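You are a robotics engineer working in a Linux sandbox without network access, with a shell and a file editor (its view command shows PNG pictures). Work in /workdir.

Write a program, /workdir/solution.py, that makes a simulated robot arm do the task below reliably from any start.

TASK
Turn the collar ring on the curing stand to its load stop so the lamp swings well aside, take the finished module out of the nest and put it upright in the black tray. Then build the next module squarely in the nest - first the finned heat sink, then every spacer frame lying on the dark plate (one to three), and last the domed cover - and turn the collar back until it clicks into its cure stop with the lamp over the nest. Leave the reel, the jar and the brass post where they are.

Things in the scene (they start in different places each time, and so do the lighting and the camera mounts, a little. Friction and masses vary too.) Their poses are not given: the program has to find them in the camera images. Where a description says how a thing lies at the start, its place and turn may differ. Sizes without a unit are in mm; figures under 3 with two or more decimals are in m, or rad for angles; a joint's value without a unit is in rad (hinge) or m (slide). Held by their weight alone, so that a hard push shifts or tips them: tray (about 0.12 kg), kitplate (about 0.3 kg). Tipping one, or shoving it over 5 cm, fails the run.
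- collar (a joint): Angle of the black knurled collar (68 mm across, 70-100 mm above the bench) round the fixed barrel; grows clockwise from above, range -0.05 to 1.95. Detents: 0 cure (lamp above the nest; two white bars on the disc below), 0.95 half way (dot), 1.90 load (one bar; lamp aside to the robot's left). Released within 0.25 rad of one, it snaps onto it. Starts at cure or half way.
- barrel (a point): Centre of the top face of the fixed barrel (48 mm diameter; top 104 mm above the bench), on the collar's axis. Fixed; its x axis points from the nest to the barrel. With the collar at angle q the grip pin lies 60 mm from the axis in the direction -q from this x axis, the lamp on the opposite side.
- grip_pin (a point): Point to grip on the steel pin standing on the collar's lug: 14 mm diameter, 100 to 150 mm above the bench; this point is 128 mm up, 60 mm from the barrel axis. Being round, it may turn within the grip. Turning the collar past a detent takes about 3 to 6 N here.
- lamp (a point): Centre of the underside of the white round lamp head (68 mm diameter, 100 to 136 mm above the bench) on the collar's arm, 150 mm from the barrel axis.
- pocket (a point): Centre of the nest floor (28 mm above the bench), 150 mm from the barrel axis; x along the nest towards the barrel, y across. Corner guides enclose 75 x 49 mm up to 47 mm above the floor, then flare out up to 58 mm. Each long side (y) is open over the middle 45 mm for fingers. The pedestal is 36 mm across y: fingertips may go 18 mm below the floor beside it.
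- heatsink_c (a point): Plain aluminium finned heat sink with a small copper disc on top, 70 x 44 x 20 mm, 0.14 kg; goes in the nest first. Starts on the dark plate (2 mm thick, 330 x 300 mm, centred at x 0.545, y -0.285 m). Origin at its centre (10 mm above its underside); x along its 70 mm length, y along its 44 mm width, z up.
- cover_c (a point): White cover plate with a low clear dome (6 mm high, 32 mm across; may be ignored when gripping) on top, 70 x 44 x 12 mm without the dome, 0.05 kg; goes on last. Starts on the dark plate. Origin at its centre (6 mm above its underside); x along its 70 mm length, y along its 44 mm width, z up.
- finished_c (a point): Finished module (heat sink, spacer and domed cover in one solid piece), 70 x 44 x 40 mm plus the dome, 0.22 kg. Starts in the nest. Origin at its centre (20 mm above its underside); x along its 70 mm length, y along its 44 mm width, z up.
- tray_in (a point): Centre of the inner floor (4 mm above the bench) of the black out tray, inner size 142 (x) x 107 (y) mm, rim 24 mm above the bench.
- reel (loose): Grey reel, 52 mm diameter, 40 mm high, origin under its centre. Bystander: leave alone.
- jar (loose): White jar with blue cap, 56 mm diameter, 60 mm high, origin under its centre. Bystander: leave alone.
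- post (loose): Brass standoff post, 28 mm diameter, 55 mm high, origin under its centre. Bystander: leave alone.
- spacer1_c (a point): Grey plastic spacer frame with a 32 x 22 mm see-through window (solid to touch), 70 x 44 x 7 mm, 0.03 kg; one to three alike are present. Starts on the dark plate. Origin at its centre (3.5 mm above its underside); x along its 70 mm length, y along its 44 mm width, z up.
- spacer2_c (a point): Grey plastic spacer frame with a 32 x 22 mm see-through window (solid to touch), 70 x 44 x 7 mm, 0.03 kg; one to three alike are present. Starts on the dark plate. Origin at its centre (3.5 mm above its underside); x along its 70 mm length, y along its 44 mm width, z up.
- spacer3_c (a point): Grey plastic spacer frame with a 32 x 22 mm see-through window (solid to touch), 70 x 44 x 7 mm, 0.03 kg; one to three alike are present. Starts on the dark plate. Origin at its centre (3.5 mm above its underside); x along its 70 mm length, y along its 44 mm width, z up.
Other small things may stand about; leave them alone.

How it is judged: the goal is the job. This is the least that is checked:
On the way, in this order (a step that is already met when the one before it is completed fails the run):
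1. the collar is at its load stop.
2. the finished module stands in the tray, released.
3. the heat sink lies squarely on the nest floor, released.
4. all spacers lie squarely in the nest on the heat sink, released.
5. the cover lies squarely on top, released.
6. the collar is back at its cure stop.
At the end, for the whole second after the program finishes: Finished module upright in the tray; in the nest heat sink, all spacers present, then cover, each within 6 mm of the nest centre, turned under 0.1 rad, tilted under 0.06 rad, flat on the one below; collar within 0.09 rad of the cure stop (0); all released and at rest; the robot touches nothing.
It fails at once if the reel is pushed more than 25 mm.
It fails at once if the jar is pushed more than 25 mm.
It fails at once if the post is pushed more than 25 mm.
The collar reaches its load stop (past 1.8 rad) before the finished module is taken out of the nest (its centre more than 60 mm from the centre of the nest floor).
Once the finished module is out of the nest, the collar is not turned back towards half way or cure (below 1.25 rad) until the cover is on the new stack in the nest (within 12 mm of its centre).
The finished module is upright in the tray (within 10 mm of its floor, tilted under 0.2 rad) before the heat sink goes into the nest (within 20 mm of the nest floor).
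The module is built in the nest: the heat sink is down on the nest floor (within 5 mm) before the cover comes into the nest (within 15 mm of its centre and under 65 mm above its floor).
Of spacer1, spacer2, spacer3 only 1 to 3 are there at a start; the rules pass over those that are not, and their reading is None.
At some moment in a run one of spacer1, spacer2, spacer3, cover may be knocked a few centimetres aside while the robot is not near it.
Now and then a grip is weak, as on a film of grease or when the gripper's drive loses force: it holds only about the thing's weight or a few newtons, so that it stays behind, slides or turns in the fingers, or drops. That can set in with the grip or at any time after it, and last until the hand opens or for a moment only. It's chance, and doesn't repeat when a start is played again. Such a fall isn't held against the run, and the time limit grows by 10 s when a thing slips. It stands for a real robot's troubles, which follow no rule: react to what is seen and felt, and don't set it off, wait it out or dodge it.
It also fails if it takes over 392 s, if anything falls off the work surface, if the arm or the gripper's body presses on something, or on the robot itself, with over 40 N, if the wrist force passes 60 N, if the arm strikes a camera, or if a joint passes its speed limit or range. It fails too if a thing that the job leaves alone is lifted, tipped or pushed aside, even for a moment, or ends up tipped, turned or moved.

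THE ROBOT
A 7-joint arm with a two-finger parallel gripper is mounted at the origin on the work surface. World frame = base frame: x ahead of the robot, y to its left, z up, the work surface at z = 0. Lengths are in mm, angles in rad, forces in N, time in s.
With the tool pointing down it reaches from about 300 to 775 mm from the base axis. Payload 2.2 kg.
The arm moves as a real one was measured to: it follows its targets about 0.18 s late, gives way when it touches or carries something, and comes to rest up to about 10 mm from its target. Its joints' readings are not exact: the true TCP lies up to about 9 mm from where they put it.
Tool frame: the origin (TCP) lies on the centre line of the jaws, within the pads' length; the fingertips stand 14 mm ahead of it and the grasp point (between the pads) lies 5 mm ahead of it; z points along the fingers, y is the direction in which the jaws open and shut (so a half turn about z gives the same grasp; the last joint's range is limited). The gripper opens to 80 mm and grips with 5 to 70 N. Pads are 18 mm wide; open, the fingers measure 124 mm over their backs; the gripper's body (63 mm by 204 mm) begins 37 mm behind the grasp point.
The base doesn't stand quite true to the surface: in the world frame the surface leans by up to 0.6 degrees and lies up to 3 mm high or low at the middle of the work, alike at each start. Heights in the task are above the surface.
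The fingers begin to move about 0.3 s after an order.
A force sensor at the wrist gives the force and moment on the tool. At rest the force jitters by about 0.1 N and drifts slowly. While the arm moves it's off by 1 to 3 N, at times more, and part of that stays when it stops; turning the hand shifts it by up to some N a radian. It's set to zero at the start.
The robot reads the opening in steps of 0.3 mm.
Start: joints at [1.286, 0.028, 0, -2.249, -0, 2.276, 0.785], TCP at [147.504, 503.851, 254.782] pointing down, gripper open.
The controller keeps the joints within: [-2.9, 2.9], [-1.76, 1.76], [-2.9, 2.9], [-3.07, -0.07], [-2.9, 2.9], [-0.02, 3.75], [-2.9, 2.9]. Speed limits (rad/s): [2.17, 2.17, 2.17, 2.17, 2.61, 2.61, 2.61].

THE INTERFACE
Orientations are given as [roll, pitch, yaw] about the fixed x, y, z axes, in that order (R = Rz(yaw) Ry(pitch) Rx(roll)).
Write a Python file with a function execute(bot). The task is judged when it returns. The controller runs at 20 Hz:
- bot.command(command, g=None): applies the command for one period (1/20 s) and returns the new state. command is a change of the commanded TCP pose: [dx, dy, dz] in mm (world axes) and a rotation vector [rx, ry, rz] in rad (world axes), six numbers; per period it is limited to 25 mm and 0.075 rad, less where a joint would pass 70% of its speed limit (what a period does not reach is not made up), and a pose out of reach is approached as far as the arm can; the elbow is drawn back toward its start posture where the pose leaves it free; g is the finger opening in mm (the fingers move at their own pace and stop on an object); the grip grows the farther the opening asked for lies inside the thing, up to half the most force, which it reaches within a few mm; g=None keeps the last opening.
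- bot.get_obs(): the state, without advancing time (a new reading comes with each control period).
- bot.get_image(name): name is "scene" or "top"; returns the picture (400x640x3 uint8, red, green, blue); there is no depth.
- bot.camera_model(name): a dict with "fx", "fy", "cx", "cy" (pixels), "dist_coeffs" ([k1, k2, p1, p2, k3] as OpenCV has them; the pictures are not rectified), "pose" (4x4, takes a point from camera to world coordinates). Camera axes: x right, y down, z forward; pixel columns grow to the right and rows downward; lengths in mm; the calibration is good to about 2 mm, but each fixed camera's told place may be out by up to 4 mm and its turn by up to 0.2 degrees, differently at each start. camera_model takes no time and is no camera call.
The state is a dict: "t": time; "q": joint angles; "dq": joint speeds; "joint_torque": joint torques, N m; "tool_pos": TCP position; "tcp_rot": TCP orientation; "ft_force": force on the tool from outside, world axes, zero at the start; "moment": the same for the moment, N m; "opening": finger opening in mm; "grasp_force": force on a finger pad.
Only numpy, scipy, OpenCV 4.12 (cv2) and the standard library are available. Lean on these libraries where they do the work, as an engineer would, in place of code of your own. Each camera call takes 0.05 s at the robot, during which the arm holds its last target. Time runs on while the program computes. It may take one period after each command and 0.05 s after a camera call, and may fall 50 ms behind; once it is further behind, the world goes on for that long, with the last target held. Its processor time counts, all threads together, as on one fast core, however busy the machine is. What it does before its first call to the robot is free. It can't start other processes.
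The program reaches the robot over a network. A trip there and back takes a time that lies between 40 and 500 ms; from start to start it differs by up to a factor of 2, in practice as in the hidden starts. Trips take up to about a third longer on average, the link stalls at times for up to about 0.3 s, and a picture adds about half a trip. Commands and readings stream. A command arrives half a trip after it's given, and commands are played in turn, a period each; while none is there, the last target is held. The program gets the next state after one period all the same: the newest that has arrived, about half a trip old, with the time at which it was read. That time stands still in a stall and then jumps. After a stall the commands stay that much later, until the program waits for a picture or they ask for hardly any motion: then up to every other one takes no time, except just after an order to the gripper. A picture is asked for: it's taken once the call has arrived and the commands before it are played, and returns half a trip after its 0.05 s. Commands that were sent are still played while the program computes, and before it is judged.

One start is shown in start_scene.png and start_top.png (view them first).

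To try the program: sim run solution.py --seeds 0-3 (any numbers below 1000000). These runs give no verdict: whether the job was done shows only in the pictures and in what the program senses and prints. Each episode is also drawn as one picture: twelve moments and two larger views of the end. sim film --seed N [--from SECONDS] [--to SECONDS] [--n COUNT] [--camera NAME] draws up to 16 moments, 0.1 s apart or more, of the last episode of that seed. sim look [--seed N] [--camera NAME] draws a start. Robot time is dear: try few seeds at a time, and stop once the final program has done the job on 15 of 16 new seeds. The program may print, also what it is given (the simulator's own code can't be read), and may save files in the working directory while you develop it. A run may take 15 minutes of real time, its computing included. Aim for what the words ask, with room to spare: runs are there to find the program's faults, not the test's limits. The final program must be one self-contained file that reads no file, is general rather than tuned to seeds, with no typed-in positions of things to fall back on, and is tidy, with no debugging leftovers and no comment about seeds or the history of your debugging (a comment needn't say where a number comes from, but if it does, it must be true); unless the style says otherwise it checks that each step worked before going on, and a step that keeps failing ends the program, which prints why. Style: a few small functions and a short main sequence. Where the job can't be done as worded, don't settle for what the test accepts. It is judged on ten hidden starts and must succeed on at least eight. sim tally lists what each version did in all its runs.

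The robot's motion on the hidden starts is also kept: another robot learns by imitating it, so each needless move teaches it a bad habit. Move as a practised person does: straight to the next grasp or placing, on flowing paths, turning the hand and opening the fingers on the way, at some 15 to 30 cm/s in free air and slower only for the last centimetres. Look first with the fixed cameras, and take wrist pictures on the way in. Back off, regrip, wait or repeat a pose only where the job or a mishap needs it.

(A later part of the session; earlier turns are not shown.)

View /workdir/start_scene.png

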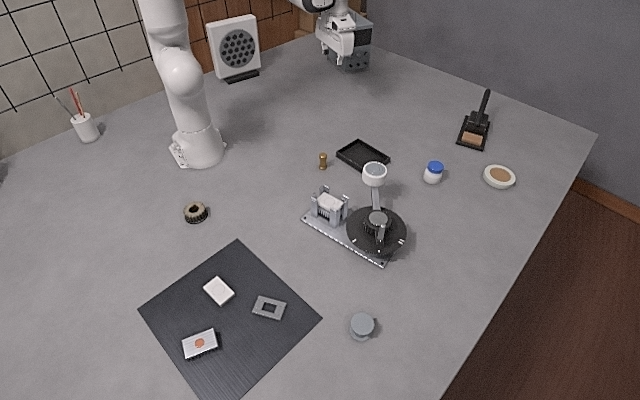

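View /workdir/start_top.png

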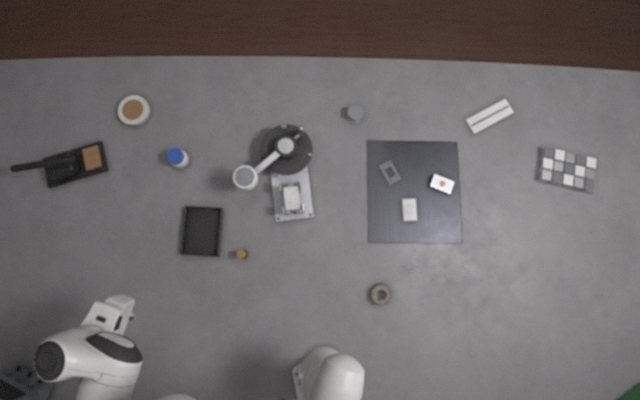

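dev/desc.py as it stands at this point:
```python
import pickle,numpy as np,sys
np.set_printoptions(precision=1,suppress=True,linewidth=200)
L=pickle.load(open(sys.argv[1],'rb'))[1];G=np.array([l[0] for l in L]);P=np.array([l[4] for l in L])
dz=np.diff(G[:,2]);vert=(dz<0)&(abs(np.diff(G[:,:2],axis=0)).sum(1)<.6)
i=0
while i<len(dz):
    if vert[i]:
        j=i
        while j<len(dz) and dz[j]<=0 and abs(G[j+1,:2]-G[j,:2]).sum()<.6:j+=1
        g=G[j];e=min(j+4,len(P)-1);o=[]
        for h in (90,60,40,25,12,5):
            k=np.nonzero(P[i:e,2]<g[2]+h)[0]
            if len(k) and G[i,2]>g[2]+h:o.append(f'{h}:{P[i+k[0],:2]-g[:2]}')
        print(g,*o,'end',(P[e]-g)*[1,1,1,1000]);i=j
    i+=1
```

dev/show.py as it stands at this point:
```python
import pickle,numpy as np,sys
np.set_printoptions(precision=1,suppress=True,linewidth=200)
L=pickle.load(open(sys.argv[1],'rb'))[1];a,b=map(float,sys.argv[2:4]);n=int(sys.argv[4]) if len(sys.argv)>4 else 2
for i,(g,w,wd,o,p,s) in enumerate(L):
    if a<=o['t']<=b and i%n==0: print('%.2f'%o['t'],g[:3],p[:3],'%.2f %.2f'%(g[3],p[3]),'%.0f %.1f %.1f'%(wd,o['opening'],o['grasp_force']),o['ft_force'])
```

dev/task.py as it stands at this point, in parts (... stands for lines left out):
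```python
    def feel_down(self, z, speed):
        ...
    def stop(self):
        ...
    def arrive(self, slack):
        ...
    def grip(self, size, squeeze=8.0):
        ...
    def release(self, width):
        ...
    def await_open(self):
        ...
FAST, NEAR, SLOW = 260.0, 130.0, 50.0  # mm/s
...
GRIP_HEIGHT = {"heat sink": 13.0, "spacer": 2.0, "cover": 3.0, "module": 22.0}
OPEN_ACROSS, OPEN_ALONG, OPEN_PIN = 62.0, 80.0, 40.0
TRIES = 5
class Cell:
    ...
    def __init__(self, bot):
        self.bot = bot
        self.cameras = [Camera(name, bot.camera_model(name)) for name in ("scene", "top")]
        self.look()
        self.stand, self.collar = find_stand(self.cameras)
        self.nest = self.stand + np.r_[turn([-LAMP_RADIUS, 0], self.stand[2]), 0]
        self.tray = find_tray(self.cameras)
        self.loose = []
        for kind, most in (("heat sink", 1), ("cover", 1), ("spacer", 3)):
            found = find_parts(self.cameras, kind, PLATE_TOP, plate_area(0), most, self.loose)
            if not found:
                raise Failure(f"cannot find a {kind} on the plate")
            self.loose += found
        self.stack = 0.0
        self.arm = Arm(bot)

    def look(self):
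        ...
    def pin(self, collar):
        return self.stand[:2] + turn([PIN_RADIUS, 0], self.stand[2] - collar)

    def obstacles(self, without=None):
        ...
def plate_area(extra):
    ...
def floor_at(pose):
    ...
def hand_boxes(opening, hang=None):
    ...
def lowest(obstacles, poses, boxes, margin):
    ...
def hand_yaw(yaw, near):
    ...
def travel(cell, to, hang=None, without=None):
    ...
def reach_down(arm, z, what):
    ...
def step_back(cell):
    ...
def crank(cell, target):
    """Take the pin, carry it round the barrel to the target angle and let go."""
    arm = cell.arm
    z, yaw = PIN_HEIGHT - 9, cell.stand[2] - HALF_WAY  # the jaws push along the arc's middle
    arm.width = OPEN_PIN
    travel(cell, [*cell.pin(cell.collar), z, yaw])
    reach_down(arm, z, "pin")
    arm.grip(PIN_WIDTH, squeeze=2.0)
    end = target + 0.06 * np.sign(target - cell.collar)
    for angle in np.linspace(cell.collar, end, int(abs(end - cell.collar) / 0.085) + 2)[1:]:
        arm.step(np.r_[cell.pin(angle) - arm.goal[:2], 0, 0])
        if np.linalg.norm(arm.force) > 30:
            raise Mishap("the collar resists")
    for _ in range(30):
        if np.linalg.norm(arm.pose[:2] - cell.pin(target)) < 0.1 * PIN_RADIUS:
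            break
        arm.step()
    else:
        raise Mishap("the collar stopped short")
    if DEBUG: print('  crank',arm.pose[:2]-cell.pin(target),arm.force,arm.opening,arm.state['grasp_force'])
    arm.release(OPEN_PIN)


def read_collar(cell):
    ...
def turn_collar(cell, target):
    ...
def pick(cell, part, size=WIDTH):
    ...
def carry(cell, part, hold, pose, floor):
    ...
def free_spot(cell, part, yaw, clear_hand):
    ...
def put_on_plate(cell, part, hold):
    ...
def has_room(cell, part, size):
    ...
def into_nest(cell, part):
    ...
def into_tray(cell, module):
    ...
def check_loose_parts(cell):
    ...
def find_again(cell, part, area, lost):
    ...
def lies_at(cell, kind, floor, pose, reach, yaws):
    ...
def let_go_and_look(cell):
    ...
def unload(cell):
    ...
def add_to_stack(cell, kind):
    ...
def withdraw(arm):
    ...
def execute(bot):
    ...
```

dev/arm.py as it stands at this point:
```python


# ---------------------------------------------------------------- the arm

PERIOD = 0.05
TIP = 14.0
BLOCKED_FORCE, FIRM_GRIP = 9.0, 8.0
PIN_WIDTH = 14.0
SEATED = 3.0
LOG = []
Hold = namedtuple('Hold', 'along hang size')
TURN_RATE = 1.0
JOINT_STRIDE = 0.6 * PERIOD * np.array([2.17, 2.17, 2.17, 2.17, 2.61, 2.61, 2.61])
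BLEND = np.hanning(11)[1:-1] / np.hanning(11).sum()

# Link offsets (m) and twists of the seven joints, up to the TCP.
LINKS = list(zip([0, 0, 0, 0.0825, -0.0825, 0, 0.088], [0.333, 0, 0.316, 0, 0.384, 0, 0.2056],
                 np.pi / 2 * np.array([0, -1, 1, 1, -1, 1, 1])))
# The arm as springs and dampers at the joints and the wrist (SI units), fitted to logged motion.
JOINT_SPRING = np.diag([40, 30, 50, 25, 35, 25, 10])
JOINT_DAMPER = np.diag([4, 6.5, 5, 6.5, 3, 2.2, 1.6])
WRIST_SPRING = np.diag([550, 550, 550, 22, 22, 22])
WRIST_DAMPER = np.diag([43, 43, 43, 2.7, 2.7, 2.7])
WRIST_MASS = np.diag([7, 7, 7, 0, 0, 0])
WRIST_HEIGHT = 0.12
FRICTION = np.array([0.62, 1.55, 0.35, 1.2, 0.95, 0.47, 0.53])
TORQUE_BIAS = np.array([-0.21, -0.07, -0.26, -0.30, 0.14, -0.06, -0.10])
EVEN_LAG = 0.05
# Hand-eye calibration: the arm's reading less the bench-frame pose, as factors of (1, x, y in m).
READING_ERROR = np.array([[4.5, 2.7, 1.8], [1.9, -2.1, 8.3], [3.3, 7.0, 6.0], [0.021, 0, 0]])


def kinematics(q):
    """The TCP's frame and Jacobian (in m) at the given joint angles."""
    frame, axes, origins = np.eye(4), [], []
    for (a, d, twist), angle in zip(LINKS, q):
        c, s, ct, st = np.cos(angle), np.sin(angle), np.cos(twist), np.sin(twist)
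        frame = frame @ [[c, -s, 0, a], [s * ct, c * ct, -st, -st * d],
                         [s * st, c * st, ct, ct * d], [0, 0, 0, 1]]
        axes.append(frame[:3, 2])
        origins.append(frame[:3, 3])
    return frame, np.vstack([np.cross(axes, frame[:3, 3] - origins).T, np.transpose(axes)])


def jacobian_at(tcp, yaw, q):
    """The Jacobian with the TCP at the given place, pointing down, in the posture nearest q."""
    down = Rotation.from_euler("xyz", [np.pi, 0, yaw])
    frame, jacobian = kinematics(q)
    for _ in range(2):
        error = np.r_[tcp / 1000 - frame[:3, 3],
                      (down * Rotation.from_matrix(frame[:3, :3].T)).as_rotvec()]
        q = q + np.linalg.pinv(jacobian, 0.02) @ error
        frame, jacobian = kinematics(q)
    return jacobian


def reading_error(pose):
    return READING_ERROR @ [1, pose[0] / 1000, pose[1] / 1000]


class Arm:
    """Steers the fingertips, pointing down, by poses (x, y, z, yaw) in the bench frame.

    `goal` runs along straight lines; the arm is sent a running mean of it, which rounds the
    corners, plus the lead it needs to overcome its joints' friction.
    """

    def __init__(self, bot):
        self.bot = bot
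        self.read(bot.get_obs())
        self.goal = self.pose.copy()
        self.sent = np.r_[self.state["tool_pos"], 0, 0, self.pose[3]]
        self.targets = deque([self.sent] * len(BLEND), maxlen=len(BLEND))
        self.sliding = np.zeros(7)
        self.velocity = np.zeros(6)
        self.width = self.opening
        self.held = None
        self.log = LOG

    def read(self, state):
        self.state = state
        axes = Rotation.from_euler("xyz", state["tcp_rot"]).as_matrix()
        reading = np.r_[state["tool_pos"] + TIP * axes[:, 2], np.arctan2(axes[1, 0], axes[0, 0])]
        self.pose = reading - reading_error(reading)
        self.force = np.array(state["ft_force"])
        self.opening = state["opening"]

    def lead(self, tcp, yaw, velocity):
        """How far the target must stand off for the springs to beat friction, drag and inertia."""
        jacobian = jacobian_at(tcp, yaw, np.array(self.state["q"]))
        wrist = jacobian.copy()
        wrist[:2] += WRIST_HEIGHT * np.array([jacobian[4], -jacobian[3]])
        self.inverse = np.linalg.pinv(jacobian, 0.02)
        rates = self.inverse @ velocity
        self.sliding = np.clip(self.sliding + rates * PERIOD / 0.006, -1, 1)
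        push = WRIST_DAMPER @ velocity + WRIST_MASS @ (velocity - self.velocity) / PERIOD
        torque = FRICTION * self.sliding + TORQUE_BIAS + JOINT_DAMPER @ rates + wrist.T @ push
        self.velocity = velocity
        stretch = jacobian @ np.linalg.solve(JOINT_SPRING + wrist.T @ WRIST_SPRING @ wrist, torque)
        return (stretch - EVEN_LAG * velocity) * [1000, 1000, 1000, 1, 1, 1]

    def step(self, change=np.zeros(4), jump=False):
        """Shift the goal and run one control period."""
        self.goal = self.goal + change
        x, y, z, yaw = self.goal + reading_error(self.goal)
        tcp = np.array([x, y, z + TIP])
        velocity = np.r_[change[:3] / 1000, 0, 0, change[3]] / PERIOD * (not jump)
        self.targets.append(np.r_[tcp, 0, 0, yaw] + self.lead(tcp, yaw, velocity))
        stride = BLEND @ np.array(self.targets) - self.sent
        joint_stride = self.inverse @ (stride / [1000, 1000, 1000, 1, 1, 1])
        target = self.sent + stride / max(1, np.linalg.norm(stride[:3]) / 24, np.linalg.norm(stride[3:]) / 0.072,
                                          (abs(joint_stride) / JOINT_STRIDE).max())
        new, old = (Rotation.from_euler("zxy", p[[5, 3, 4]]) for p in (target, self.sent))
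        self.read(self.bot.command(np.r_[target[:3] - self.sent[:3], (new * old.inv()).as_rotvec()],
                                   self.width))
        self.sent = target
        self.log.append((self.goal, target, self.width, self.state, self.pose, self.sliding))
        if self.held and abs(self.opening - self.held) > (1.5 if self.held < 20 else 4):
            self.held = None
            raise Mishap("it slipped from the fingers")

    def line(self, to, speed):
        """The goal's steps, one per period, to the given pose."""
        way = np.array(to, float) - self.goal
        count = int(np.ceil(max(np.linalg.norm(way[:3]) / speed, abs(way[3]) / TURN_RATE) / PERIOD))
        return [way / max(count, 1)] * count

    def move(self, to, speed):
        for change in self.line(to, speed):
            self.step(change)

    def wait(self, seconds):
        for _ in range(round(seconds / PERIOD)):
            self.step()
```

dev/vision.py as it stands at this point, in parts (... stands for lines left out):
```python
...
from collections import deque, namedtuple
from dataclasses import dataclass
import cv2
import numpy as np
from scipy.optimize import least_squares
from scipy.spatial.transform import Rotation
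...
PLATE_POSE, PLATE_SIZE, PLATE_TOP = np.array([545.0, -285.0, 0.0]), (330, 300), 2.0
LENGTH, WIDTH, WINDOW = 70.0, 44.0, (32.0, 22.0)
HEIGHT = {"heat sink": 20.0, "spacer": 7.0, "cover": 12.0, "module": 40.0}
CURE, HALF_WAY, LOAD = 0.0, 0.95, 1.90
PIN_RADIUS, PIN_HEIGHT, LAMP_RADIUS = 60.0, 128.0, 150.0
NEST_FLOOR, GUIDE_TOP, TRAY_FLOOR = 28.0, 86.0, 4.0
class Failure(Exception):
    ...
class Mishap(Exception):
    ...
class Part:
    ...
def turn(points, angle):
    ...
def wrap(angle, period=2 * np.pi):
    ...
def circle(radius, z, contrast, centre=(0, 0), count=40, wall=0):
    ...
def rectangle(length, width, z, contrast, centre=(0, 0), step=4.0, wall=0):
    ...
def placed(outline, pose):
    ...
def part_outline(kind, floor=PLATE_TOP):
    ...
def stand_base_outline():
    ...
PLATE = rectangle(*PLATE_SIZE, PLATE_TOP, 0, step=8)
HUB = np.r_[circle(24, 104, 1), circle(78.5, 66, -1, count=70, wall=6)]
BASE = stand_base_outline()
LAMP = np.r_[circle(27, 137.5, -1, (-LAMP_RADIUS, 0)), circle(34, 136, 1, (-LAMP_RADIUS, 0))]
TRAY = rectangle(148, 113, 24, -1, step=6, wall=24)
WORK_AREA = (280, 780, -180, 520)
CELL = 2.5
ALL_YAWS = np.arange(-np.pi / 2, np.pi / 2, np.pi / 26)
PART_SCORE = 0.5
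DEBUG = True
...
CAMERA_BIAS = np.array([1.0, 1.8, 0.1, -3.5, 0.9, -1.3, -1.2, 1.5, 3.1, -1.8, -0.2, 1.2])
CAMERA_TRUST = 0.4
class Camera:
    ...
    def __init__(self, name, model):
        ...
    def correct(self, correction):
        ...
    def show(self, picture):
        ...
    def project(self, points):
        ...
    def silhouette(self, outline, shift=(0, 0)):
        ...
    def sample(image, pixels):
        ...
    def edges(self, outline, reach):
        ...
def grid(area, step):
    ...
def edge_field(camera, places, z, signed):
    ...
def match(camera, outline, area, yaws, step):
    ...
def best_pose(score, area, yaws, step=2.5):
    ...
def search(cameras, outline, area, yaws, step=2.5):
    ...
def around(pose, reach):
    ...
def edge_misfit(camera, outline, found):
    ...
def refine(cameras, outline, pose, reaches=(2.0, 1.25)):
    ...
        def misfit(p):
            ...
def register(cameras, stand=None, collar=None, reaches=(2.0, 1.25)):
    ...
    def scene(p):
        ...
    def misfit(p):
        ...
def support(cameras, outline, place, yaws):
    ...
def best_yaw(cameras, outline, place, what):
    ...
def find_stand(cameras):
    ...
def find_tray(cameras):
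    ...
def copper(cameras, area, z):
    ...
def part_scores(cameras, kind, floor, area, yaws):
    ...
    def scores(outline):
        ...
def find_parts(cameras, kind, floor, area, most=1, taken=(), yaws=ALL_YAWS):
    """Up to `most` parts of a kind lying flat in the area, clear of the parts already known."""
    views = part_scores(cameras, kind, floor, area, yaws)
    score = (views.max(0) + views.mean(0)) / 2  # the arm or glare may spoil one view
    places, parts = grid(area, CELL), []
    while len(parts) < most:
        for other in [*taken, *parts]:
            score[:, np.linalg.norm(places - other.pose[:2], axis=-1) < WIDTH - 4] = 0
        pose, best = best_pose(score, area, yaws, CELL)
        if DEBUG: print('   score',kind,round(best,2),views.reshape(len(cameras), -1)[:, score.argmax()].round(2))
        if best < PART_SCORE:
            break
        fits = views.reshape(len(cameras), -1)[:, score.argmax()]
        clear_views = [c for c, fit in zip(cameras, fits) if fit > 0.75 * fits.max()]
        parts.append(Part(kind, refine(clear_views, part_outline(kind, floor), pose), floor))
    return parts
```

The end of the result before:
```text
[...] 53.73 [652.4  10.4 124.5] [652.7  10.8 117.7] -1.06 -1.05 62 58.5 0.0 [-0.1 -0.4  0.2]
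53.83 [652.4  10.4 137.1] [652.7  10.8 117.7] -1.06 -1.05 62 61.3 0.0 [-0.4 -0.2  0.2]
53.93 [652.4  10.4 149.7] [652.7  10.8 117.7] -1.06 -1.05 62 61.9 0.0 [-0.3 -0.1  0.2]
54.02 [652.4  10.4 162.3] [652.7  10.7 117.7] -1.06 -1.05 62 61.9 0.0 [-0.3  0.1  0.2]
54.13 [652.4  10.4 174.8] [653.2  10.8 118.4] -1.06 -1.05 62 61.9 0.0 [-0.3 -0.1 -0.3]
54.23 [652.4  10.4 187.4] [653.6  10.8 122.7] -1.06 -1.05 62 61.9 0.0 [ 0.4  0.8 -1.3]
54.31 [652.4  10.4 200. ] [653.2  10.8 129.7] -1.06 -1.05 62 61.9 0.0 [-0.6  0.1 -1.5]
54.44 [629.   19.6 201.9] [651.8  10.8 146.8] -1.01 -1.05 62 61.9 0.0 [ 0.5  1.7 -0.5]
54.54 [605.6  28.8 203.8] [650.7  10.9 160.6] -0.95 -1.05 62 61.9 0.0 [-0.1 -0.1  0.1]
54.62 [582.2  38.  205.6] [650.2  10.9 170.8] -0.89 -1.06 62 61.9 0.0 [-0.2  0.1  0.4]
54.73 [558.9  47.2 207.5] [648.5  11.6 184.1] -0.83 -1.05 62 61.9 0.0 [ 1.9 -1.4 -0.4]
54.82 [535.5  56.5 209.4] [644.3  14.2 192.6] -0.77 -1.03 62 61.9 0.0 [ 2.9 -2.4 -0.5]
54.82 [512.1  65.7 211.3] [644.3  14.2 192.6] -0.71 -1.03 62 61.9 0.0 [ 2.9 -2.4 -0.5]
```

```bash
cd /workdir/dev; python3 - <<'E'
s=open('task.py').read()
a=s.index("    z, yaw = PIN_HEIGHT");b=s.index("        if np.linalg.norm(arm.force) > 30")
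s=s[:a]+'''    arm.width = OPEN_PIN
    travel(cell, cell.pin(cell.collar))
    reach_down(arm, cell.pin(cell.collar)[2], "pin")
    arm.grip(PIN_WIDTH)
    end = target + 0.05 * np.sign(target - cell.collar)
    for angle in np.linspace(cell.collar, end, int(abs(end - cell.collar) / (TURN_RATE * PERIOD)) + 2)[1:]:
        arm.step(cell.pin(angle) - arm.goal)
'''+s[b:]
s=s.replace("arm.pose[:2] - cell.pin(target))","arm.pose[:2] - cell.pin(target)[:2])").replace("arm.pose[:2]-cell.pin(target),","arm.pose-cell.pin(target),")
s=s.replace('''        return self.stand[:2] + turn([PIN_RADIUS, 0], self.stand[2] - collar)''','''        """The hand's pose on the pin; it turns with the collar and is square to the nest at LOAD."""
        yaw = self.stand[2] - collar
        return np.r_[self.stand[:2] + turn([PIN_RADIUS, 0], yaw), PIN_HEIGHT - 7, yaw + LOAD]''')
s=s.replace('(("heat sink", 1), ("cover", 1), ("spacer", 3))','(("heat sink", 1), ("spacer", 3), ("cover", 1))')
open('task.py','w').write(s)
s=open('arm.py').read()
s=s.replace("(1.5 if self.held < 20 else 4)","4")
open('arm.py','w').write(s)
s=open('vision.py').read()
s=s.replace("if DEBUG: print('   score'","if DEBUG and (best<.65 and best>.42 or best<.65 and most==1): print('   score'")
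open('vision.py','w').write(s)
E
cat vision.py arm.py task.py wrap.py > try.py; cd ..; sim run dev/try.py --seeds 1-3; sim run dev/try.py --seeds 14
```

```text
seed 1: ran (69.95 s, 0.47 s of it while the program computed)
  peaks (forces smoothed over 0.04 s; joint_speed as a share of its limit): {'wrist_N': 14.65, 'joint_speed': 0.45}
  printed:
    /workdir/data/run_90161.pkl
      crank [ 4.31139809 -0.85468429 -2.05950628  0.06890171] [-1.35777425 -3.15242769  0.0266115 ] 13.536000000000001 34.72783863544464
      collar 1.9406004302330313
      pick 10.6 module [-1.05 -0.13 -1.61  0.02]
      seat 13.6 module [0.21 0.19 0.13 0.02] 1.5 [-2.6 -1.   4.5]
      pick 18.9 heat sink [-0.6   1.82 -1.53  0.01]
      seat 22.8 heat sink [-0.02 -0.5   3.22  0.02] 0.7 [-5.8 -1.4 14. ]
      pick 27.8 spacer [-0.63  1.28  0.08  0.01]
      seat 31.8 spacer [1.68 0.69 0.29 0.02] 1.0 [ 0.1 -0.2  1.1]
      pick 37.2 spacer [-0.18  2.2   0.1   0.02]
      seat 41.4 spacer [1.32 0.54 0.39 0.02] 1.0 [-0.4  0.2  1.9]
      pick 47.0 spacer [-0.17  1.7  -0.02  0.02]
      seat 50.9 spacer [ 0.12 -0.51  3.07  0.02] 0.6 [-0.3  0.2  7.1]
      pick 56.1 cover [-0.28  1.82 -0.28  0.01]
      seat 60.2 cover [ 1.63 -0.2   3.45  0.02] 0.9 [-2.6 -0.8  6.8]
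      crank [ 1.18933155 -5.81264469 -0.95388852 -0.05117397] [ 0.04271125 -0.77456147  0.75297813] 13.536000000000001 35.51139197777957
      collar -0.03939956976697001
    done: built a module with 3 spacer(s)
seed 2: ran (68.61 s, 0.52 s of it while the program computed)
  peaks (forces smoothed over 0.04 s; joint_speed as a share of its limit): {'wrist_N': 11.08, 'joint_speed': 0.43}
  printed:
    /workdir/data/run_91863.pkl
      crank [ 4.91724129 -2.69472955 -3.09733937  0.06650127] [ 0.40231865 -1.60880493 -2.53969787] 13.536000000000001 34.967424273490906
      collar 1.9542560760926184
      pick 13.1 module [-0.92  0.39 -1.57  0.02]
      seat 16.4 module [ 0.31 -0.57  3.47  0.02] 1.0 [-1.1 -0.8  6.1]
      pick 21.5 heat sink [-0.04  2.01 -0.75  0.01]
      seat 25.0 heat sink [ 1.68 -0.13  0.57  0.02] 0.8 [0.3 0.3 0.1]
      pick 30.0 spacer [-0.68  2.11 -0.27  0.01]
      seat 33.7 spacer [-1.15  0.29  2.94  0.02] 0.4 [-0.5  0.1  0. ]
      pick 38.9 spacer [-1.06  2.7  -0.3   0.02]
      seat 41.0 spacer [-1.5   1.23  3.08  0.01] 0.6 [-1.  -0.5 -0.3]
      pick 46.0 spacer [-0.52  0.43 -0.96 -0.  ]
      seat 49.6 spacer [-1.41  0.35  2.04  0.02] -0.5 [-0.3  0.9  0.8]
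      pick 54.7 cover [-1.04  2.3  -0.19  0.02]
      seat 58.3 cover [-1.86  0.16  2.6   0.02] 0.1 [-0.3  0.2 -0.3]
      crank [ 0.91972343 -3.56378908 -1.14150086  0.00766555] [ 1.15075705 -0.47370266 -1.50397418] 13.536000000000001 35.34133882042852
      collar -0.045743923907383355
    done: built a module with 2 spacer(s)
seed 3: ran (65.68 s, 0.44 s of it while the program computed)
  peaks (forces smoothed over 0.04 s; joint_speed as a share of its limit): {'wrist_N': 10.77, 'joint_speed': 0.46}
  printed:
    /workdir/data/run_91780.pkl
      crank [ 4.79449115 -2.0332054  -2.76643946  0.08118135] [ 1.72739334 -1.3903679  -3.69738009] 13.536000000000001 34.87553536891937
      collar 1.9545231447014322
      pick 11.7 module [-0.85  1.05 -1.01  0.02]
      seat 15.4 module [ 0.01 -1.4   3.7   0.02] 1.2 [-1.  -0.5  3.4]
      pick 20.7 heat sink [-0.36  1.13  0.06  0.  ]
      seat 22.9 heat sink [ 0.93 -0.29  0.53  0.02] 0.3 [ 0.1  0.2 -1.1]
      pick 27.5 heat sink [-0.57  2.65 -0.77  0.02]
      seat 31.4 heat sink [-2.03  0.79  3.28  0.01] 0.8 [ 0.8 -0.1 -2.7]
      pick 36.1 spacer [-1.03  2.16 -0.75  0.03]
      seat 39.7 spacer [-0.45  0.95  2.67  0.01] 0.2 [-0.3  0.4  1.6]
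       score cover 0.06 [ 0.14 -0.17]
    the cover lies 74 mm from where it was
      pick 44.2 spacer [-0.89  1.54 -0.59  0.02]
      seat 47.4 spacer [-0.09  0.4   2.55  0.02] 0.0 [0.5 0.2 0.1]
      pick 52.1 cover [-1.33  2.02 -0.57  0.02]
      seat 55.4 cover [ 0.15 -0.08 -0.01  0.01] 0.1 [-7.4  0.3 21. ]
      crank [ 1.25358601 -5.7198991  -0.58157724 -0.02659468] [ 0.73127343 -1.03026924 -0.54085988] 13.536000000000001 35.2230030298233
      collar -0.045476855298569596
    done: built a module with 2 spacer(s)
seed 1 drawn, picture: /workdir/pics/film_26_1.png
seed 2 drawn, picture: /workdir/pics/film_26_2.png
seed 3 drawn, picture: /workdir/pics/film_26_3.png
3 run
seed 14: ran (66.28 s, 0.49 s of it while the program computed)
  peaks (forces smoothed over 0.04 s; joint_speed as a share of its limit): {'wrist_N': 12.98, 'joint_speed': 0.5}
  printed:
    /workdir/data/run_91862.pkl
      crank [ 3.39940866e+00 -1.27076414e+00 -1.86033877e+00 -3.26231609e-03] [ 2.21538462  0.56617384 -3.19509441] 13.536000000000001 34.99124586582184
      collar 1.9471068729811405
      pick 11.9 module [-1.   -0.41 -1.75  0.02]
      seat 15.3 module [ 0.18 -2.06  4.11  0.02] 1.6 [-0.4 -0.7  2.5]
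      pick 21.5 heat sink [-0.43  1.58  0.18  0.02]
      seat 26.4 heat sink [ 1.21 -0.06  3.62  0.02] 1.1 [-1.3 -0.3  5. ]
      pick 32.4 spacer [-0.69  1.32  0.08  0.01]
      seat 36.7 spacer [-0.76 -0.83  2.82  0.02] 0.3 [-0.2  0.6  0.7]
      pick 42.2 spacer [-0.67  1.63 -0.23  0.02]
      seat 46.9 spacer [ 1.46 -0.    3.52  0.02] 1.0 [-0.8 -0.1  3.8]
      pick 52.0 cover [ 0.22  2.51 -0.6   0.01]
      seat 56.1 cover [0.98 0.36 3.48 0.02] 1.0 [-3.8 -1.  10.2]
      crank [ 1.69969554e+00 -4.12476653e+00 -1.22079497e+00  2.22664523e-03] [0.1047525  0.0910339  0.16029381] 13.536000000000001 35.531765785999596
      collar -0.05289312701886173
    done: built a module with 2 spacer(s)
seed 14 drawn, picture: /workdir/pics/film_27_14.png
1 run
```

View /workdir/pics/film_26_3.png

```bash
cd /workdir/dev; for f in 90161 91863 91780 91862; do python3 desc.py ../data/run_$f.pkl; done; python3 show.py ../data/run_91780.pkl 54.5 56.6 1;echo;  python3 show.py ../data/run_90161.pkl 21.5 24.2 2; python3 - <<'E'
import pickle,numpy as np
for f in (90161,91863,91780,91862):
    (m,sh),L=pickle.load(open(f'../data/run_{f}.pkl','rb'));print([round(L[n-1][3]['t'],1) for nm,n,_ in sh if nm=='top' and n])
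E
```

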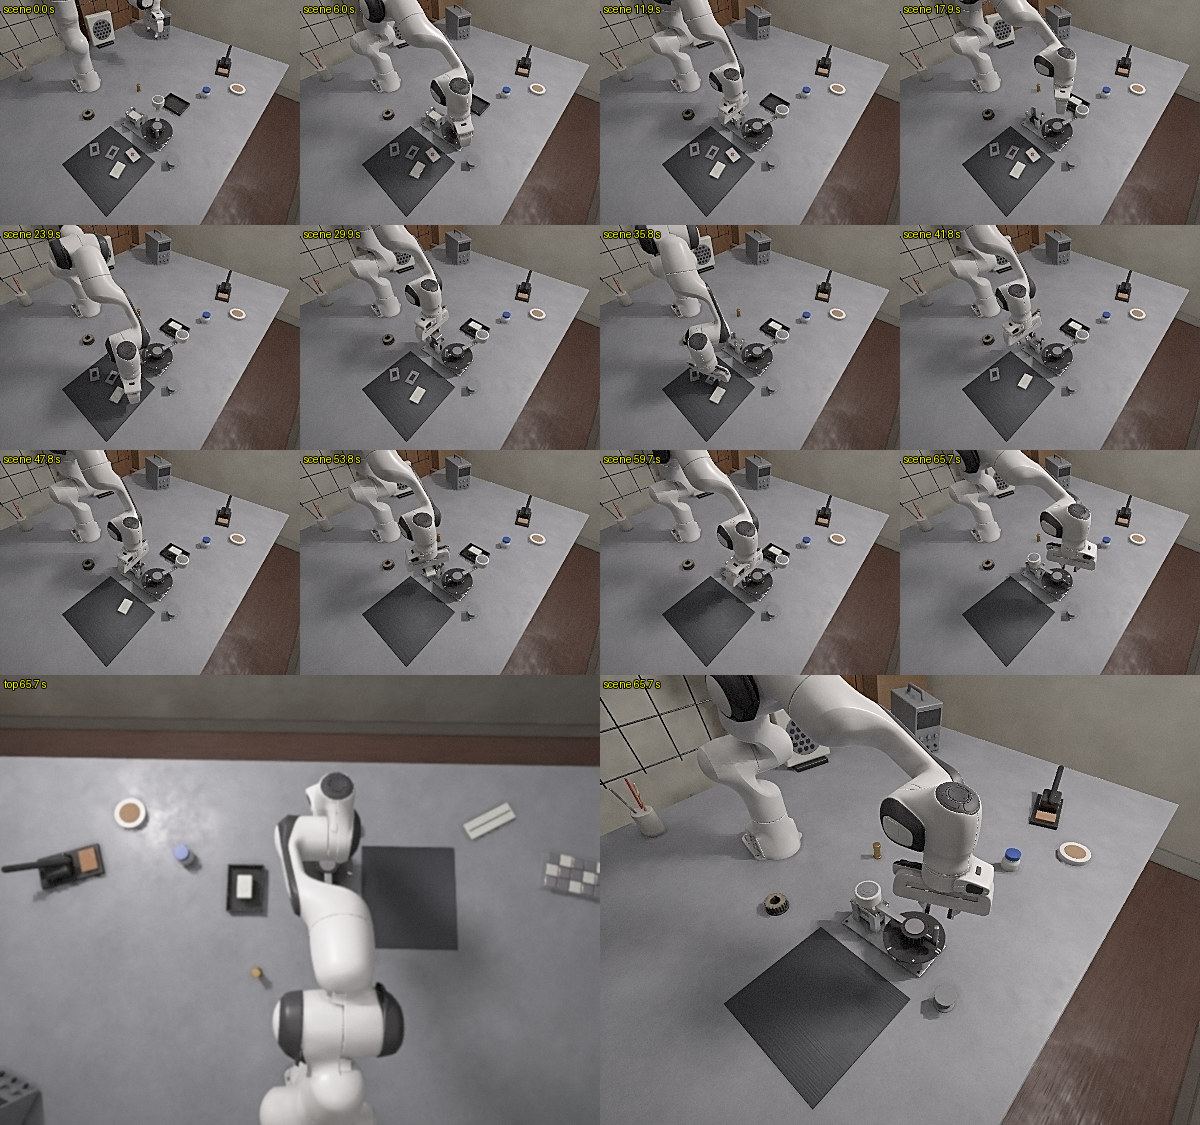

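```text
[591.3 145.  121.    1.1] 40:[-5.   0.2] 25:[-2.1 -1.4] 12:[-1.2 -0.6] 5:[-1. -0.] end [ 0.5  1.2 -1.9 21.3]
[401.5 160.9  50.    0.2] 60:[ 5.3 -4.2] 40:[ 2.8 -1.7] 25:[0.5 0. ] 12:[-1.7 -0.2] 5:[-1.2 -0.6] end [-1.1 -0.2 -1.6 24.5]
[452.4 374.3  21.9   0. ] 40:[-1.7 -6.5] 25:[-1.6 -2.6] 12:[-1.4 -3.1] 5:[-1.4 -3.2] end [ 1.  -3.2  3.2 19.5]
[ 439.5 -190.8   15.    -0.7] 40:[-0.5  4.9] 25:[-0.7  1.1] 12:[-1.2  0.1] 5:[-1.   0.6] end [-0.3  1.6 -1.5 18.6]
[399.8 160.6  37.    0.2] 60:[-2.3 -0.8] 40:[-1.5 -1.2] 25:[-1.7 -1. ] 12:[-1.7 -0.9] 5:[-1.7 -0.9] end [-1.4 -0.9 -1.6 18.6]
[ 573.9 -249.     4.     0.2] 40:[-3.   6.8] 25:[-2.2  1.3] 12:[-1.2  0.1] 5:[-0.8  0.5] end [-0.5  1.2  0.1 13.7]
[401.1 160.8  47.6   0.2] 60:[  54.1 -125.9] 40:[-1.4 -1.2] 25:[-2.3 -1.8] 12:[-2.1 -1.3] 5:[-1.2 -0.9] end [ 0.1 -0.8  1.8 19.7]
[ 629.3 -332.6    4.     0.1] 40:[-2.   8.7] 25:[-1.4  1.5] 12:[-0.7  0.9] 5:[-0.4  1.5] end [-0.1  2.2  0.1 17. ]
[401.5 160.9  54.6   0.2] 60:[  68.2 -159.8] 40:[-1.  -0.4] 25:[-1.6 -1.6] 12:[-2.5 -1.6] 5:[-2.  -1.3] end [ 0.4 -0.9  1.7 20.5]
[ 483.5 -384.8    4.     0.7] 40:[-0.5 11.1] 25:[-1.2  2.8] 12:[-0.5  1.3] 5:[-0.2  1.5] end [-0.2  1.7 -0.  19.3]
[402.4 161.1  61.5   0.2] 40:[-1.1 -1.6] 25:[-0.8 -0.7] 12:[-0.7 -0.9] 5:[-0.7 -0.8] end [-0.8 -1.  -1.7 20.7]
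[ 453.5 -303.2    5.     0.5] 40:[-1.5  8. ] 25:[-1.2  1.8] 12:[-0.8  0.8] 5:[-0.6  1. ] end [-0.2  1.8 -0.3 13.4]
[402.1 161.   69.2   0.2] 40:[  17.  -149.4] 25:[-1.1 -0.4] 12:[-0.8 -1. ] 5:[-0.6 -0.9] end [-0.3 -1.6 -2.  22.8]
[537.7 128.7 121.    0.1] 40:[-119.6   27.4] 25:[-119.6   27.4] 12:[-119.6   27.4] 5:[-119.6   27.4] end [-2.1 -1.7 -1.4 12. ]
[639.4 -55.5 121.    1.8] 40:[-5.3  3.2] 25:[-1.8  0.6] 12:[-1.5  1.1] 5:[-0.9  2. ] end [-1.4  2.8 -2.7 34.9]
[432.1 -21.8  50.   -0.2] 60:[ 3.7 -4.6] 40:[ 2.5 -0.5] 25:[0.8 1.4] 12:[-1.2  0.6] 5:[-1.1 -0.1] end [-0.9  0.3 -1.6 16.5]
[389.9 205.8  21.9  -0.1] 40:[ 0.  -7.2] 25:[-2.3 -1. ] 12:[-2.1 -1.5] 5:[-2.  -1.5] end [-1.2 -1.6 -1.7 21.7]
[ 442.  -230.7   15.     0.3] 40:[-0.5  7. ] 25:[-0.6  1. ] 12:[-0.7  0.3] 5:[-0.4  1. ] end [ 0.1  1.9 -0.7 11.5]
[432.6 -21.8  37.8  -0.2] 60:[   8.8 -138.6] 40:[-2.8 -0.6] 25:[-2.9  0. ] 12:[-2.3  0.2] 5:[-2.   0.2] end [-0.1  0.3  1.5 20.4]
[ 540.1 -276.6    4.    -0.6] 40:[-1.1  1.4] 25:[-1.1  0.6] 12:[-1.2  0.7] 5:[-1.1  0.9] end [-0.6  2.1 -0.3 15.2]
[430.4 -21.5  47.2  -0.2] 60:[ 0.9 -2.9] 40:[-0.3  0.3] 25:[-1.6 -0.1] 12:[-2.1  0.3] 5:[-1.3  0.3] end [-1.2  0.1 -1.6 21.2]
[ 628.1 -193.8    4.    -1.5] 40:[-1.8  4.2] 25:[-1.5  1.8] 12:[-1.6  1.1] 5:[-1.6  1.3] end [-1.   2.7 -0.3 15.1]
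[ 556.9 -243.2    1.2   -1.5] 40:[70.8 51.9] 25:[70.8 51.9] 12:[70.8 51.9] 5:[70.8 51.9] end [-1.   0.3  1.9 22. ]
[ 555.5 -244.8    4.     0.1] 40:[-1.8  1.8] 25:[-0.1  2. ] 12:[-0.3  1.9] 5:[-0.4  1.6] end [-0.4  0.3 -1.  -1.6]
[431.6 -21.7  53.5  -0.2] 60:[ 2.2 -6. ] 40:[0.2 0.5] 25:[-0.8 -0.2] 12:[-2.   0.2] 5:[-1.7  0.4] end [-1.   0.1 -1.2 21.3]
[ 650.8 -284.5    5.    -1.1] 40:[-1.6  3.8] 25:[-1.8  0.8] 12:[-1.6  0.5] 5:[-1.4  0.9] end [-1.   2.3 -0.2 16.2]
[429.6 -21.3  62.3  -0.2] 40:[0.7 0.3] 25:[-0.3 -0.2] 12:[-1.2 -0.1] 5:[-1.7  0.1] end [-1.7 -0.2 -1.6 22.1]
[548.6 -97.9 121.   -0.2] 40:[-110.2   69.3] 25:[-110.2   69.3] 12:[-110.2   69.3] 5:[-110.2   69.3] end [-3.  -1.3 -1.3 12.1]
[661.7 -68.7 121.    1. ] 40:[-5.2  3. ] 25:[-2.7  0.3] 12:[-1.3  1.7] 5:[-0.9  2.3] end [ 1.1  1.1 -2.6 36.8]
[475.1 -26.1  50.    0. ] 60:[ 5.6 -4.1] 40:[2.4 0.5] 25:[0.9 1.3] 12:[-0.5  0.8] 5:[-1.   0.6] end [-0.8  1.  -1.  21.7]
[558.9 234.   22.5   0. ] 40:[-2.4 -7.3] 25:[-2.2 -1. ] 12:[-1.8 -1.7] 5:[-1.8 -1.9] end [-0.6 -2.3 -0.9 23.6]
[ 608.1 -184.    15.     1.4] 40:[1.1 4.9] 25:[0.7 3. ] 12:[-0.3  1.6] 5:[-0.3  1.3] end [-0.4  1.1  0.1  3.9]
[ 629.7 -209.2   12.6    0.9] 40:[-21.5  21.9] 25:[-21.5  21.9] 12:[-21.5  21.9] 5:[-1.6  1.5] end [-0.3  1.1  2.6 23.3]
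[ 628.4 -208.9   15.    -0.6] 90:[-1.2  1.3] 60:[-1.6  1. ] 40:[-1.3 -0.1] 25:[-0.9  0.2] 12:[-1.   1.9] 5:[-0.8  2. ] end [-0.4  2.6 -0.7 22.9]
[473.1 -26.2  37.7   0. ] 60:[-0.9  1.1] 40:[-1.7  0.4] 25:[-2.3  0.9] 12:[-2.1  0.9] 5:[-2.   0.8] end [-1.2  0.6 -1.1 14.3]
[ 517.1 -237.7    4.    -1.3] 40:[-0.8  5.5] 25:[-1.6  0.2] 12:[-1.7  0.3] 5:[-1.4  0.9] end [-0.9  2.1 -0.8 29.1]
[472.8 -26.2  46.7   0. ] 60:[ 0.  -1.1] 40:[-0.9  1.1] 25:[-1.9  0.9] 12:[-1.8  1.2] 5:[-1.1  1.2] end [-1.   0.7 -1.3 10. ]
[ 436.1 -285.1    4.    -0.6] 40:[1.6 8.6] 25:[-0.9  1. ] 12:[-1.4  0.4] 5:[-1.1  0.7] end [-0.7  1.4 -0.5 14.2]
[473.6 -26.1  53.9   0. ] 60:[ -16.9 -116. ] 40:[-2.3  1.2] 25:[-1.3  0.2] 12:[-1.   0.4] 5:[-0.8  0.4] end [-1.   0.1 -1.3 21.2]
[ 582.7 -210.1    5.    -1.3] 40:[-1.4  3.1] 25:[-1.6  0.2] 12:[-1.9 -0. ] 5:[-1.7  0.6] end [-1.2  2.  -0.5 19. ]
[472.8 -26.2  61.9   0. ] 40:[0.6 1.3] 25:[-0.2  1.1] 12:[-1.   0.9] 5:[-1.7  1.1] end [-0.3  0.4  2.8  7.9]
[604.4 -77.5 121.   -0. ] 40:[-104.1   43.2] 25:[-104.1   43.2] 12:[-104.1   43.2] 5:[-2.9 -0.6] end [-2.9 -2.2 -0.8 10.2]
[596.  201.5 121.    2.1] 40:[-6.1  0.5] 25:[-2.3 -1.6] 12:[-1.6 -0.5] 5:[-1.4  0. ] end [-2.5  2.1 -1.2 16.1]
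[388.4 169.9  50.    0.1] 60:[ 6.1 -4.6] 40:[ 3.1 -1.8] 25:[ 0.3 -0.1] 12:[-1.7 -0.6] 5:[-1.1 -1. ] end [-1.  -0.4 -1.8 18.8]
[486.4 397.   21.7  -0.1] 40:[-2.2 -6.6] 25:[-2. -3.] 12:[-1.5 -3. ] 5:[-0.5 -2.5] end [-0.5 -2.7 -0.6 21. ]
[ 617.1 -255.2   15.     0.6] 40:[-0.9  8.4] 25:[-1.   1.6] 12:[-0.8  0.8] 5:[-0.4  1.2] end [-0.4  1.6  0.2 17.3]
[389.1 170.   38.7   0.1] 60:[-1.5 -0.7] 40:[-1.3 -2. ] 25:[-1.3 -1.9] 12:[-1.3 -1.2] 5:[-1.3 -1.1] end [-1.2 -1.3 -1.8 21.4]
[ 539.  -380.4    4.     1.5] 40:[-0.5 11. ] 25:[-1.1  2.9] 12:[-0.4  1.5] 5:[-0.5  1.4] end [-0.7  1.3  0.1 13. ]
[389.7 170.1  47.6   0.1] 60:[  36.  -133.3] 40:[-1.  -0.5] 25:[-0.7 -1.2] 12:[-0.8 -1. ] 5:[-0.8 -0.8] end [-0.7 -1.  -1.5 20.2]
[ 453.3 -384.9    4.     1.6] 40:[ 0.  11.2] 25:[-1.2  3.6] 12:[-0.4  1.7] 5:[-0.3  1.8] end [-0.7  1.6 -0.3 20.1]
[390.1 170.1  54.3   0.1] 60:[  14.2 -116.9] 40:[-1.2 -0. ] 25:[-0.7 -1.1] 12:[-0.8 -0.9] 5:[-0.8 -0.8] end [-0.8 -1.4 -1.9 22. ]
[ 432.7 -295.5    5.     0. ] 40:[-1.7  7.3] 25:[-1.2  1.6] 12:[-0.7  1. ] 5:[-0.4  1.4] end [ 0.4  2.4 -0.6 15.1]
[388.7 169.9  61.9   0.1] 40:[-1.2 -2.4] 25:[-0.9 -0.9] 12:[-0.4 -0.8] 5:[ 0.3 -0.2] end [-0.6 -1.6 -2.  20.5]
[523.1 133.2 121.    0.1] 40:[-120.2   30.5] 25:[-120.2   30.5] 12:[-120.2   30.5] 5:[-120.2   30.5] end [-1.8 -2.8 -1.6 11.5]
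54.53 [472.8 -26.2  81.7] [473.6 -27.9 107.8] 0.03 0.03 36 43.8 35.0 [-0.7 -0.7 -1.2]
54.57 [472.8 -26.2  79.3] [473.5 -27.  106.2] 0.03 0.03 36 43.8 35.0 [-0.3 -0.2 -0.4]
54.62 [472.8 -26.2  76.8] [473.5 -25.8 103.6] 0.03 0.03 36 43.8 35.0 [0.6 0.  0.3]
54.67 [472.8 -26.2  74.3] [473.4 -24.9 100.2] 0.03 0.04 36 43.8 35.0 [ 0.4  0.6 -0.1]
54.73 [472.8 -26.2  71.8] [473.3 -24.5  96.8] 0.03 0.04 36 43.8 35.0 [ 0.2  0.8 -1. ]
54.77 [472.8 -26.2  69.4] [473.1 -24.5  94.4] 0.03 0.04 36 43.8 35.0 [ 1.1  1.6 -0.6]
54.83 [472.8 -26.2  66.9] [473.  -24.7  91.6] 0.03 0.04 36 43.8 35.0 [ 0.3 -0.4 -0.7]
54.88 [472.8 -26.2  64.4] [472.8 -24.9  88.9] 0.03 0.04 36 43.8 35.0 [-0.9  0.3  0. ]
54.92 [472.8 -26.2  61.9] [472.6 -25.1  86.2] 0.03 0.04 36 43.8 35.0 [ 0.1 -0.3 -0. ]
54.98 [472.8 -26.2  61.9] [472.5 -25.2  83.7] 0.03 0.04 36 43.8 35.0 [ 0.6 -0.1 -0.1]
55.02 [472.8 -26.2  61.9] [472.3 -25.3  81.6] 0.03 0.04 36 43.8 35.0 [ 0.1 -0.1  0.1]
55.07 [472.8 -26.2  61.9] [472.2 -25.3  79.1] 0.03 0.04 36 43.8 35.0 [ 0.2 -0.4  0. ]
55.13 [472.8 -26.2  61.9] [471.9 -25.3  75.9] 0.03 0.04 36 43.8 35.0 [ 0.8 -0.3 -0.9]
55.17 [472.8 -26.2  61.9] [471.8 -25.3  73.9] 0.03 0.04 36 43.8 35.0 [ 0.4  0.1 -0.7]
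55.23 [472.8 -26.2  61.9] [471.6 -25.2  71.5] 0.03 0.04 36 43.8 35.0 [-0.2 -0.5 -0.3]
55.26 [472.8 -26.2  61.9] [471.5 -25.1  69.9] 0.03 0.04 36 43.8 35.0 [ 0.5 -0.5 -0.8]
55.29 [472.8 -26.2  61.9] [471.4 -25.1  68.3] 0.03 0.04 36 43.8 35.0 [ 0.2 -0.4 -0.7]
55.38 [472.8 -26.2  61.9] [471.1 -25.1  64.6] 0.03 0.04 36 43.8 35.0 [-7.3 -1.7 23.3]
55.39 [471.1 -25.1  64.6] [471.3 -25.2  64.5] 0.03 0.04 36 43.8 35.0 [-7.4  0.3 21. ]
55.44 [471.1 -25.1  64.6] [472.2 -25.6  64.9] 0.03 0.04 62 43.8 35.0 [-0.1  0.2  0.8]
55.53 [471.1 -25.1  64.6] [472.5 -25.7  64.7] 0.03 0.04 62 43.8 35.0 [-0.8 -0.3  2.3]
55.58 [471.1 -25.1  64.6] [472.5 -25.7  64.7] 0.03 0.04 62 43.8 35.0 [-1.   0.2  2.9]
55.63 [471.1 -25.1  64.6] [472.5 -25.8  64.7] 0.03 0.04 62 43.8 35.0 [-0.9 -0.2  3.2]
55.67 [471.1 -25.1  64.6] [472.5 -25.8  64.7] 0.03 0.04 62 43.8 35.0 [-0.8 -0.1  3.5]
55.72 [471.1 -25.1  64.6] [472.5 -25.7  64.6] 0.03 0.04 62 43.8 35.0 [-0.7 -0.5  3.9]
55.77 [471.1 -25.1  64.6] [472.5 -25.7  64.6] 0.03 0.04 62 43.8 35.0 [-0.9 -0.7  4.2]
55.82 [471.1 -25.1  64.6] [472.5 -25.7  64.6] 0.03 0.04 62 43.8 35.0 [-1.  -0.6  4.3]
55.88 [471.1 -25.1  64.6] [472.5 -25.7  64.6] 0.03 0.04 62 43.8 35.0 [-0.9 -0.5  4.4]
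55.93 [471.1 -25.1  64.6] [472.5 -25.7  64.6] 0.03 0.04 62 43.8 35.0 [-1.2 -0.6  5. ]
55.98 [471.1 -25.1  64.6] [472.5 -25.6  64.5] 0.03 0.04 62 45.8 0.0 [-0.2 -0.2  0.2]
56.02 [471.1 -25.1  64.6] [472.3 -25.5  64.3] 0.03 0.04 62 48.4 0.0 [-0.  -0.4  0.2]
56.07 [471.1 -25.1  64.6] [472.2 -25.2  64. ] 0.03 0.04 62 53.0 0.0 [ 0.3 -0.5  0.1]
56.12 [471.1 -25.1  64.6] [472.  -25.   63.7] 0.03 0.04 62 58.5 0.0 [-0.2 -0.4 -0.4]
56.17 [471.1 -25.1  70.7] [472.  -24.9  63.5] 0.03 0.05 40 60.5 0.0 [ 0.  -0.4 -0.2]
56.22 [471.1 -25.1  76.9] [471.9 -24.9  63.4] 0.03 0.05 40 61.3 0.0 [-0.1 -0.3 -0.2]
56.27 [471.1 -25.1  83.1] [471.9 -24.8  63.3] 0.03 0.05 40 61.9 0.0 [ 0.2 -0.1  0. ]
56.30 [471.1 -25.1  89.3] [471.8 -24.9  63.3] 0.03 0.05 40 61.9 0.0 [-0.1 -0.1 -0.1]
56.38 [471.1 -25.1  95.5] [471.8 -25.   63.3] 0.03 0.05 40 61.9 0.0 [ 0.1 -0.3  0. ]
56.43 [471.1 -25.1 101.6] [471.8 -25.1  63.3] 0.03 0.05 40 61.9 0.0 [ 0.4 -0.4 -0.1]
56.48 [471.1 -25.1 107.8] [471.8 -25.1  63.3] 0.03 0.05 40 61.9 0.0 [ 0.2 -0.5 -0.1]
56.52 [471.1 -25.1 114. ] [471.8 -25.1  63.3] 0.03 0.05 40 61.9 0.0 [ 0.2 -0.2 -0.2]
56.54 [481.3 -29.1 120.4] [471.8 -25.1  63.3] 0.03 0.05 40 61.9 0.0 [ 0.  -0.3 -0.3]

21.50 [399.8 160.6  76.3] [397.4 160.   97.1] 0.18 0.20 36 43.5 35.0 [-0.9 -0.  -1.8]
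21.60 [399.8 160.6  71.4] [397.7 159.6  92.2] 0.18 0.20 36 43.5 35.0 [-1.4 -0.7 -1.5]
21.69 [399.8 160.6  66.5] [398.  159.3  87.7] 0.18 0.20 36 43.5 35.0 [-0.1  0.3 -0.5]
21.80 [399.8 160.6  61.6] [398.3 159.2  82.4] 0.18 0.20 36 43.5 35.0 [ 0.2  0.5 -0.7]
21.90 [399.8 160.6  56.6] [398.3 159.3  77.6] 0.18 0.20 36 43.5 35.0 [-1.2 -0.6 -1. ]
21.99 [399.8 160.6  51.7] [398.3 159.4  73.1] 0.18 0.20 36 43.5 35.0 [-0.7 -0.4 -1. ]
22.07 [399.8 160.6  46.8] [398.2 159.5  69. ] 0.18 0.20 36 43.5 35.0 [ 0.5  0.1 -1.1]
22.20 [399.8 160.6  41.9] [398.2 159.6  62.9] 0.18 0.20 36 43.5 35.0 [-0.1  0.  -0.9]
22.29 [399.8 160.6  37. ] [398.2 159.6  58.4] 0.18 0.20 36 43.5 35.0 [ 0.2  0.2 -1.1]
22.39 [399.8 160.6  37. ] [398.1 159.6  53.5] 0.18 0.20 36 43.5 35.0 [-0.1  0.2 -1.4]
22.48 [399.8 160.6  37. ] [398.1 159.6  49.1] 0.18 0.20 36 43.5 35.0 [-0.1 -0.6 -0.9]
22.58 [399.8 160.6  37. ] [398.1 159.7  44.2] 0.18 0.20 36 43.5 35.0 [ 0.9  0.6 -0.6]
22.70 [399.8 160.6  37. ] [399.2 160.   40.3] 0.18 0.20 36 43.5 35.0 [ 0.2 -0.8  0.4]
22.79 [399.8 160.6  37. ] [399.8 160.1  40.2] 0.18 0.20 62 43.8 35.0 [-5.5 -1.8 10.8]
23.43 [399.8 160.6  43.4] [398.9 159.9  37.1] 0.18 0.20 62 59.0 0.0 [-0.3  0.3 -0. ]
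23.48 [399.8 160.6  56.2] [398.7 159.7  36.2] 0.18 0.20 62 61.1 0.0 [-0.3 -0.2 -0.1]
23.62 [399.8 160.6  69.1] [398.6 159.6  35.3] 0.18 0.20 62 61.9 0.0 [-0.2 -0.1  0. ]
23.72 [399.8 160.6  81.9] [398.9 159.8  35.5] 0.18 0.20 62 61.9 0.0 [-0.5 -0.2 -0.2]
23.82 [399.8 160.6  94.7] [399.9 160.   36.7] 0.18 0.20 62 61.9 0.0 [-0.1 -0.9 -0.7]
23.93 [399.8 160.6 107.6] [401.4 159.9  43.4] 0.18 0.20 62 61.9 0.0 [-0.1 -0.5 -0.9]
24.02 [404.8 148.9 114. ] [402.6 159.1  54.4] 0.18 0.20 62 61.9 0.0 [ 0.2  1.7 -1.2]
24.12 [414.8 125.5 114. ] [403.  157.5  70.2] 0.18 0.20 62 61.9 0.0 [-0.4 -0.5  0.2]
[6.8, 13.7, 22.8, 31.8, 41.5, 51.0, 66.6]
[8.9, 16.5, 25.0, 33.7, 49.7, 65.1]
[7.7, 15.5, 31.4, 39.7, 47.4, 62.1]
[7.8, 15.3, 26.4, 36.8, 46.9, 62.9]
```

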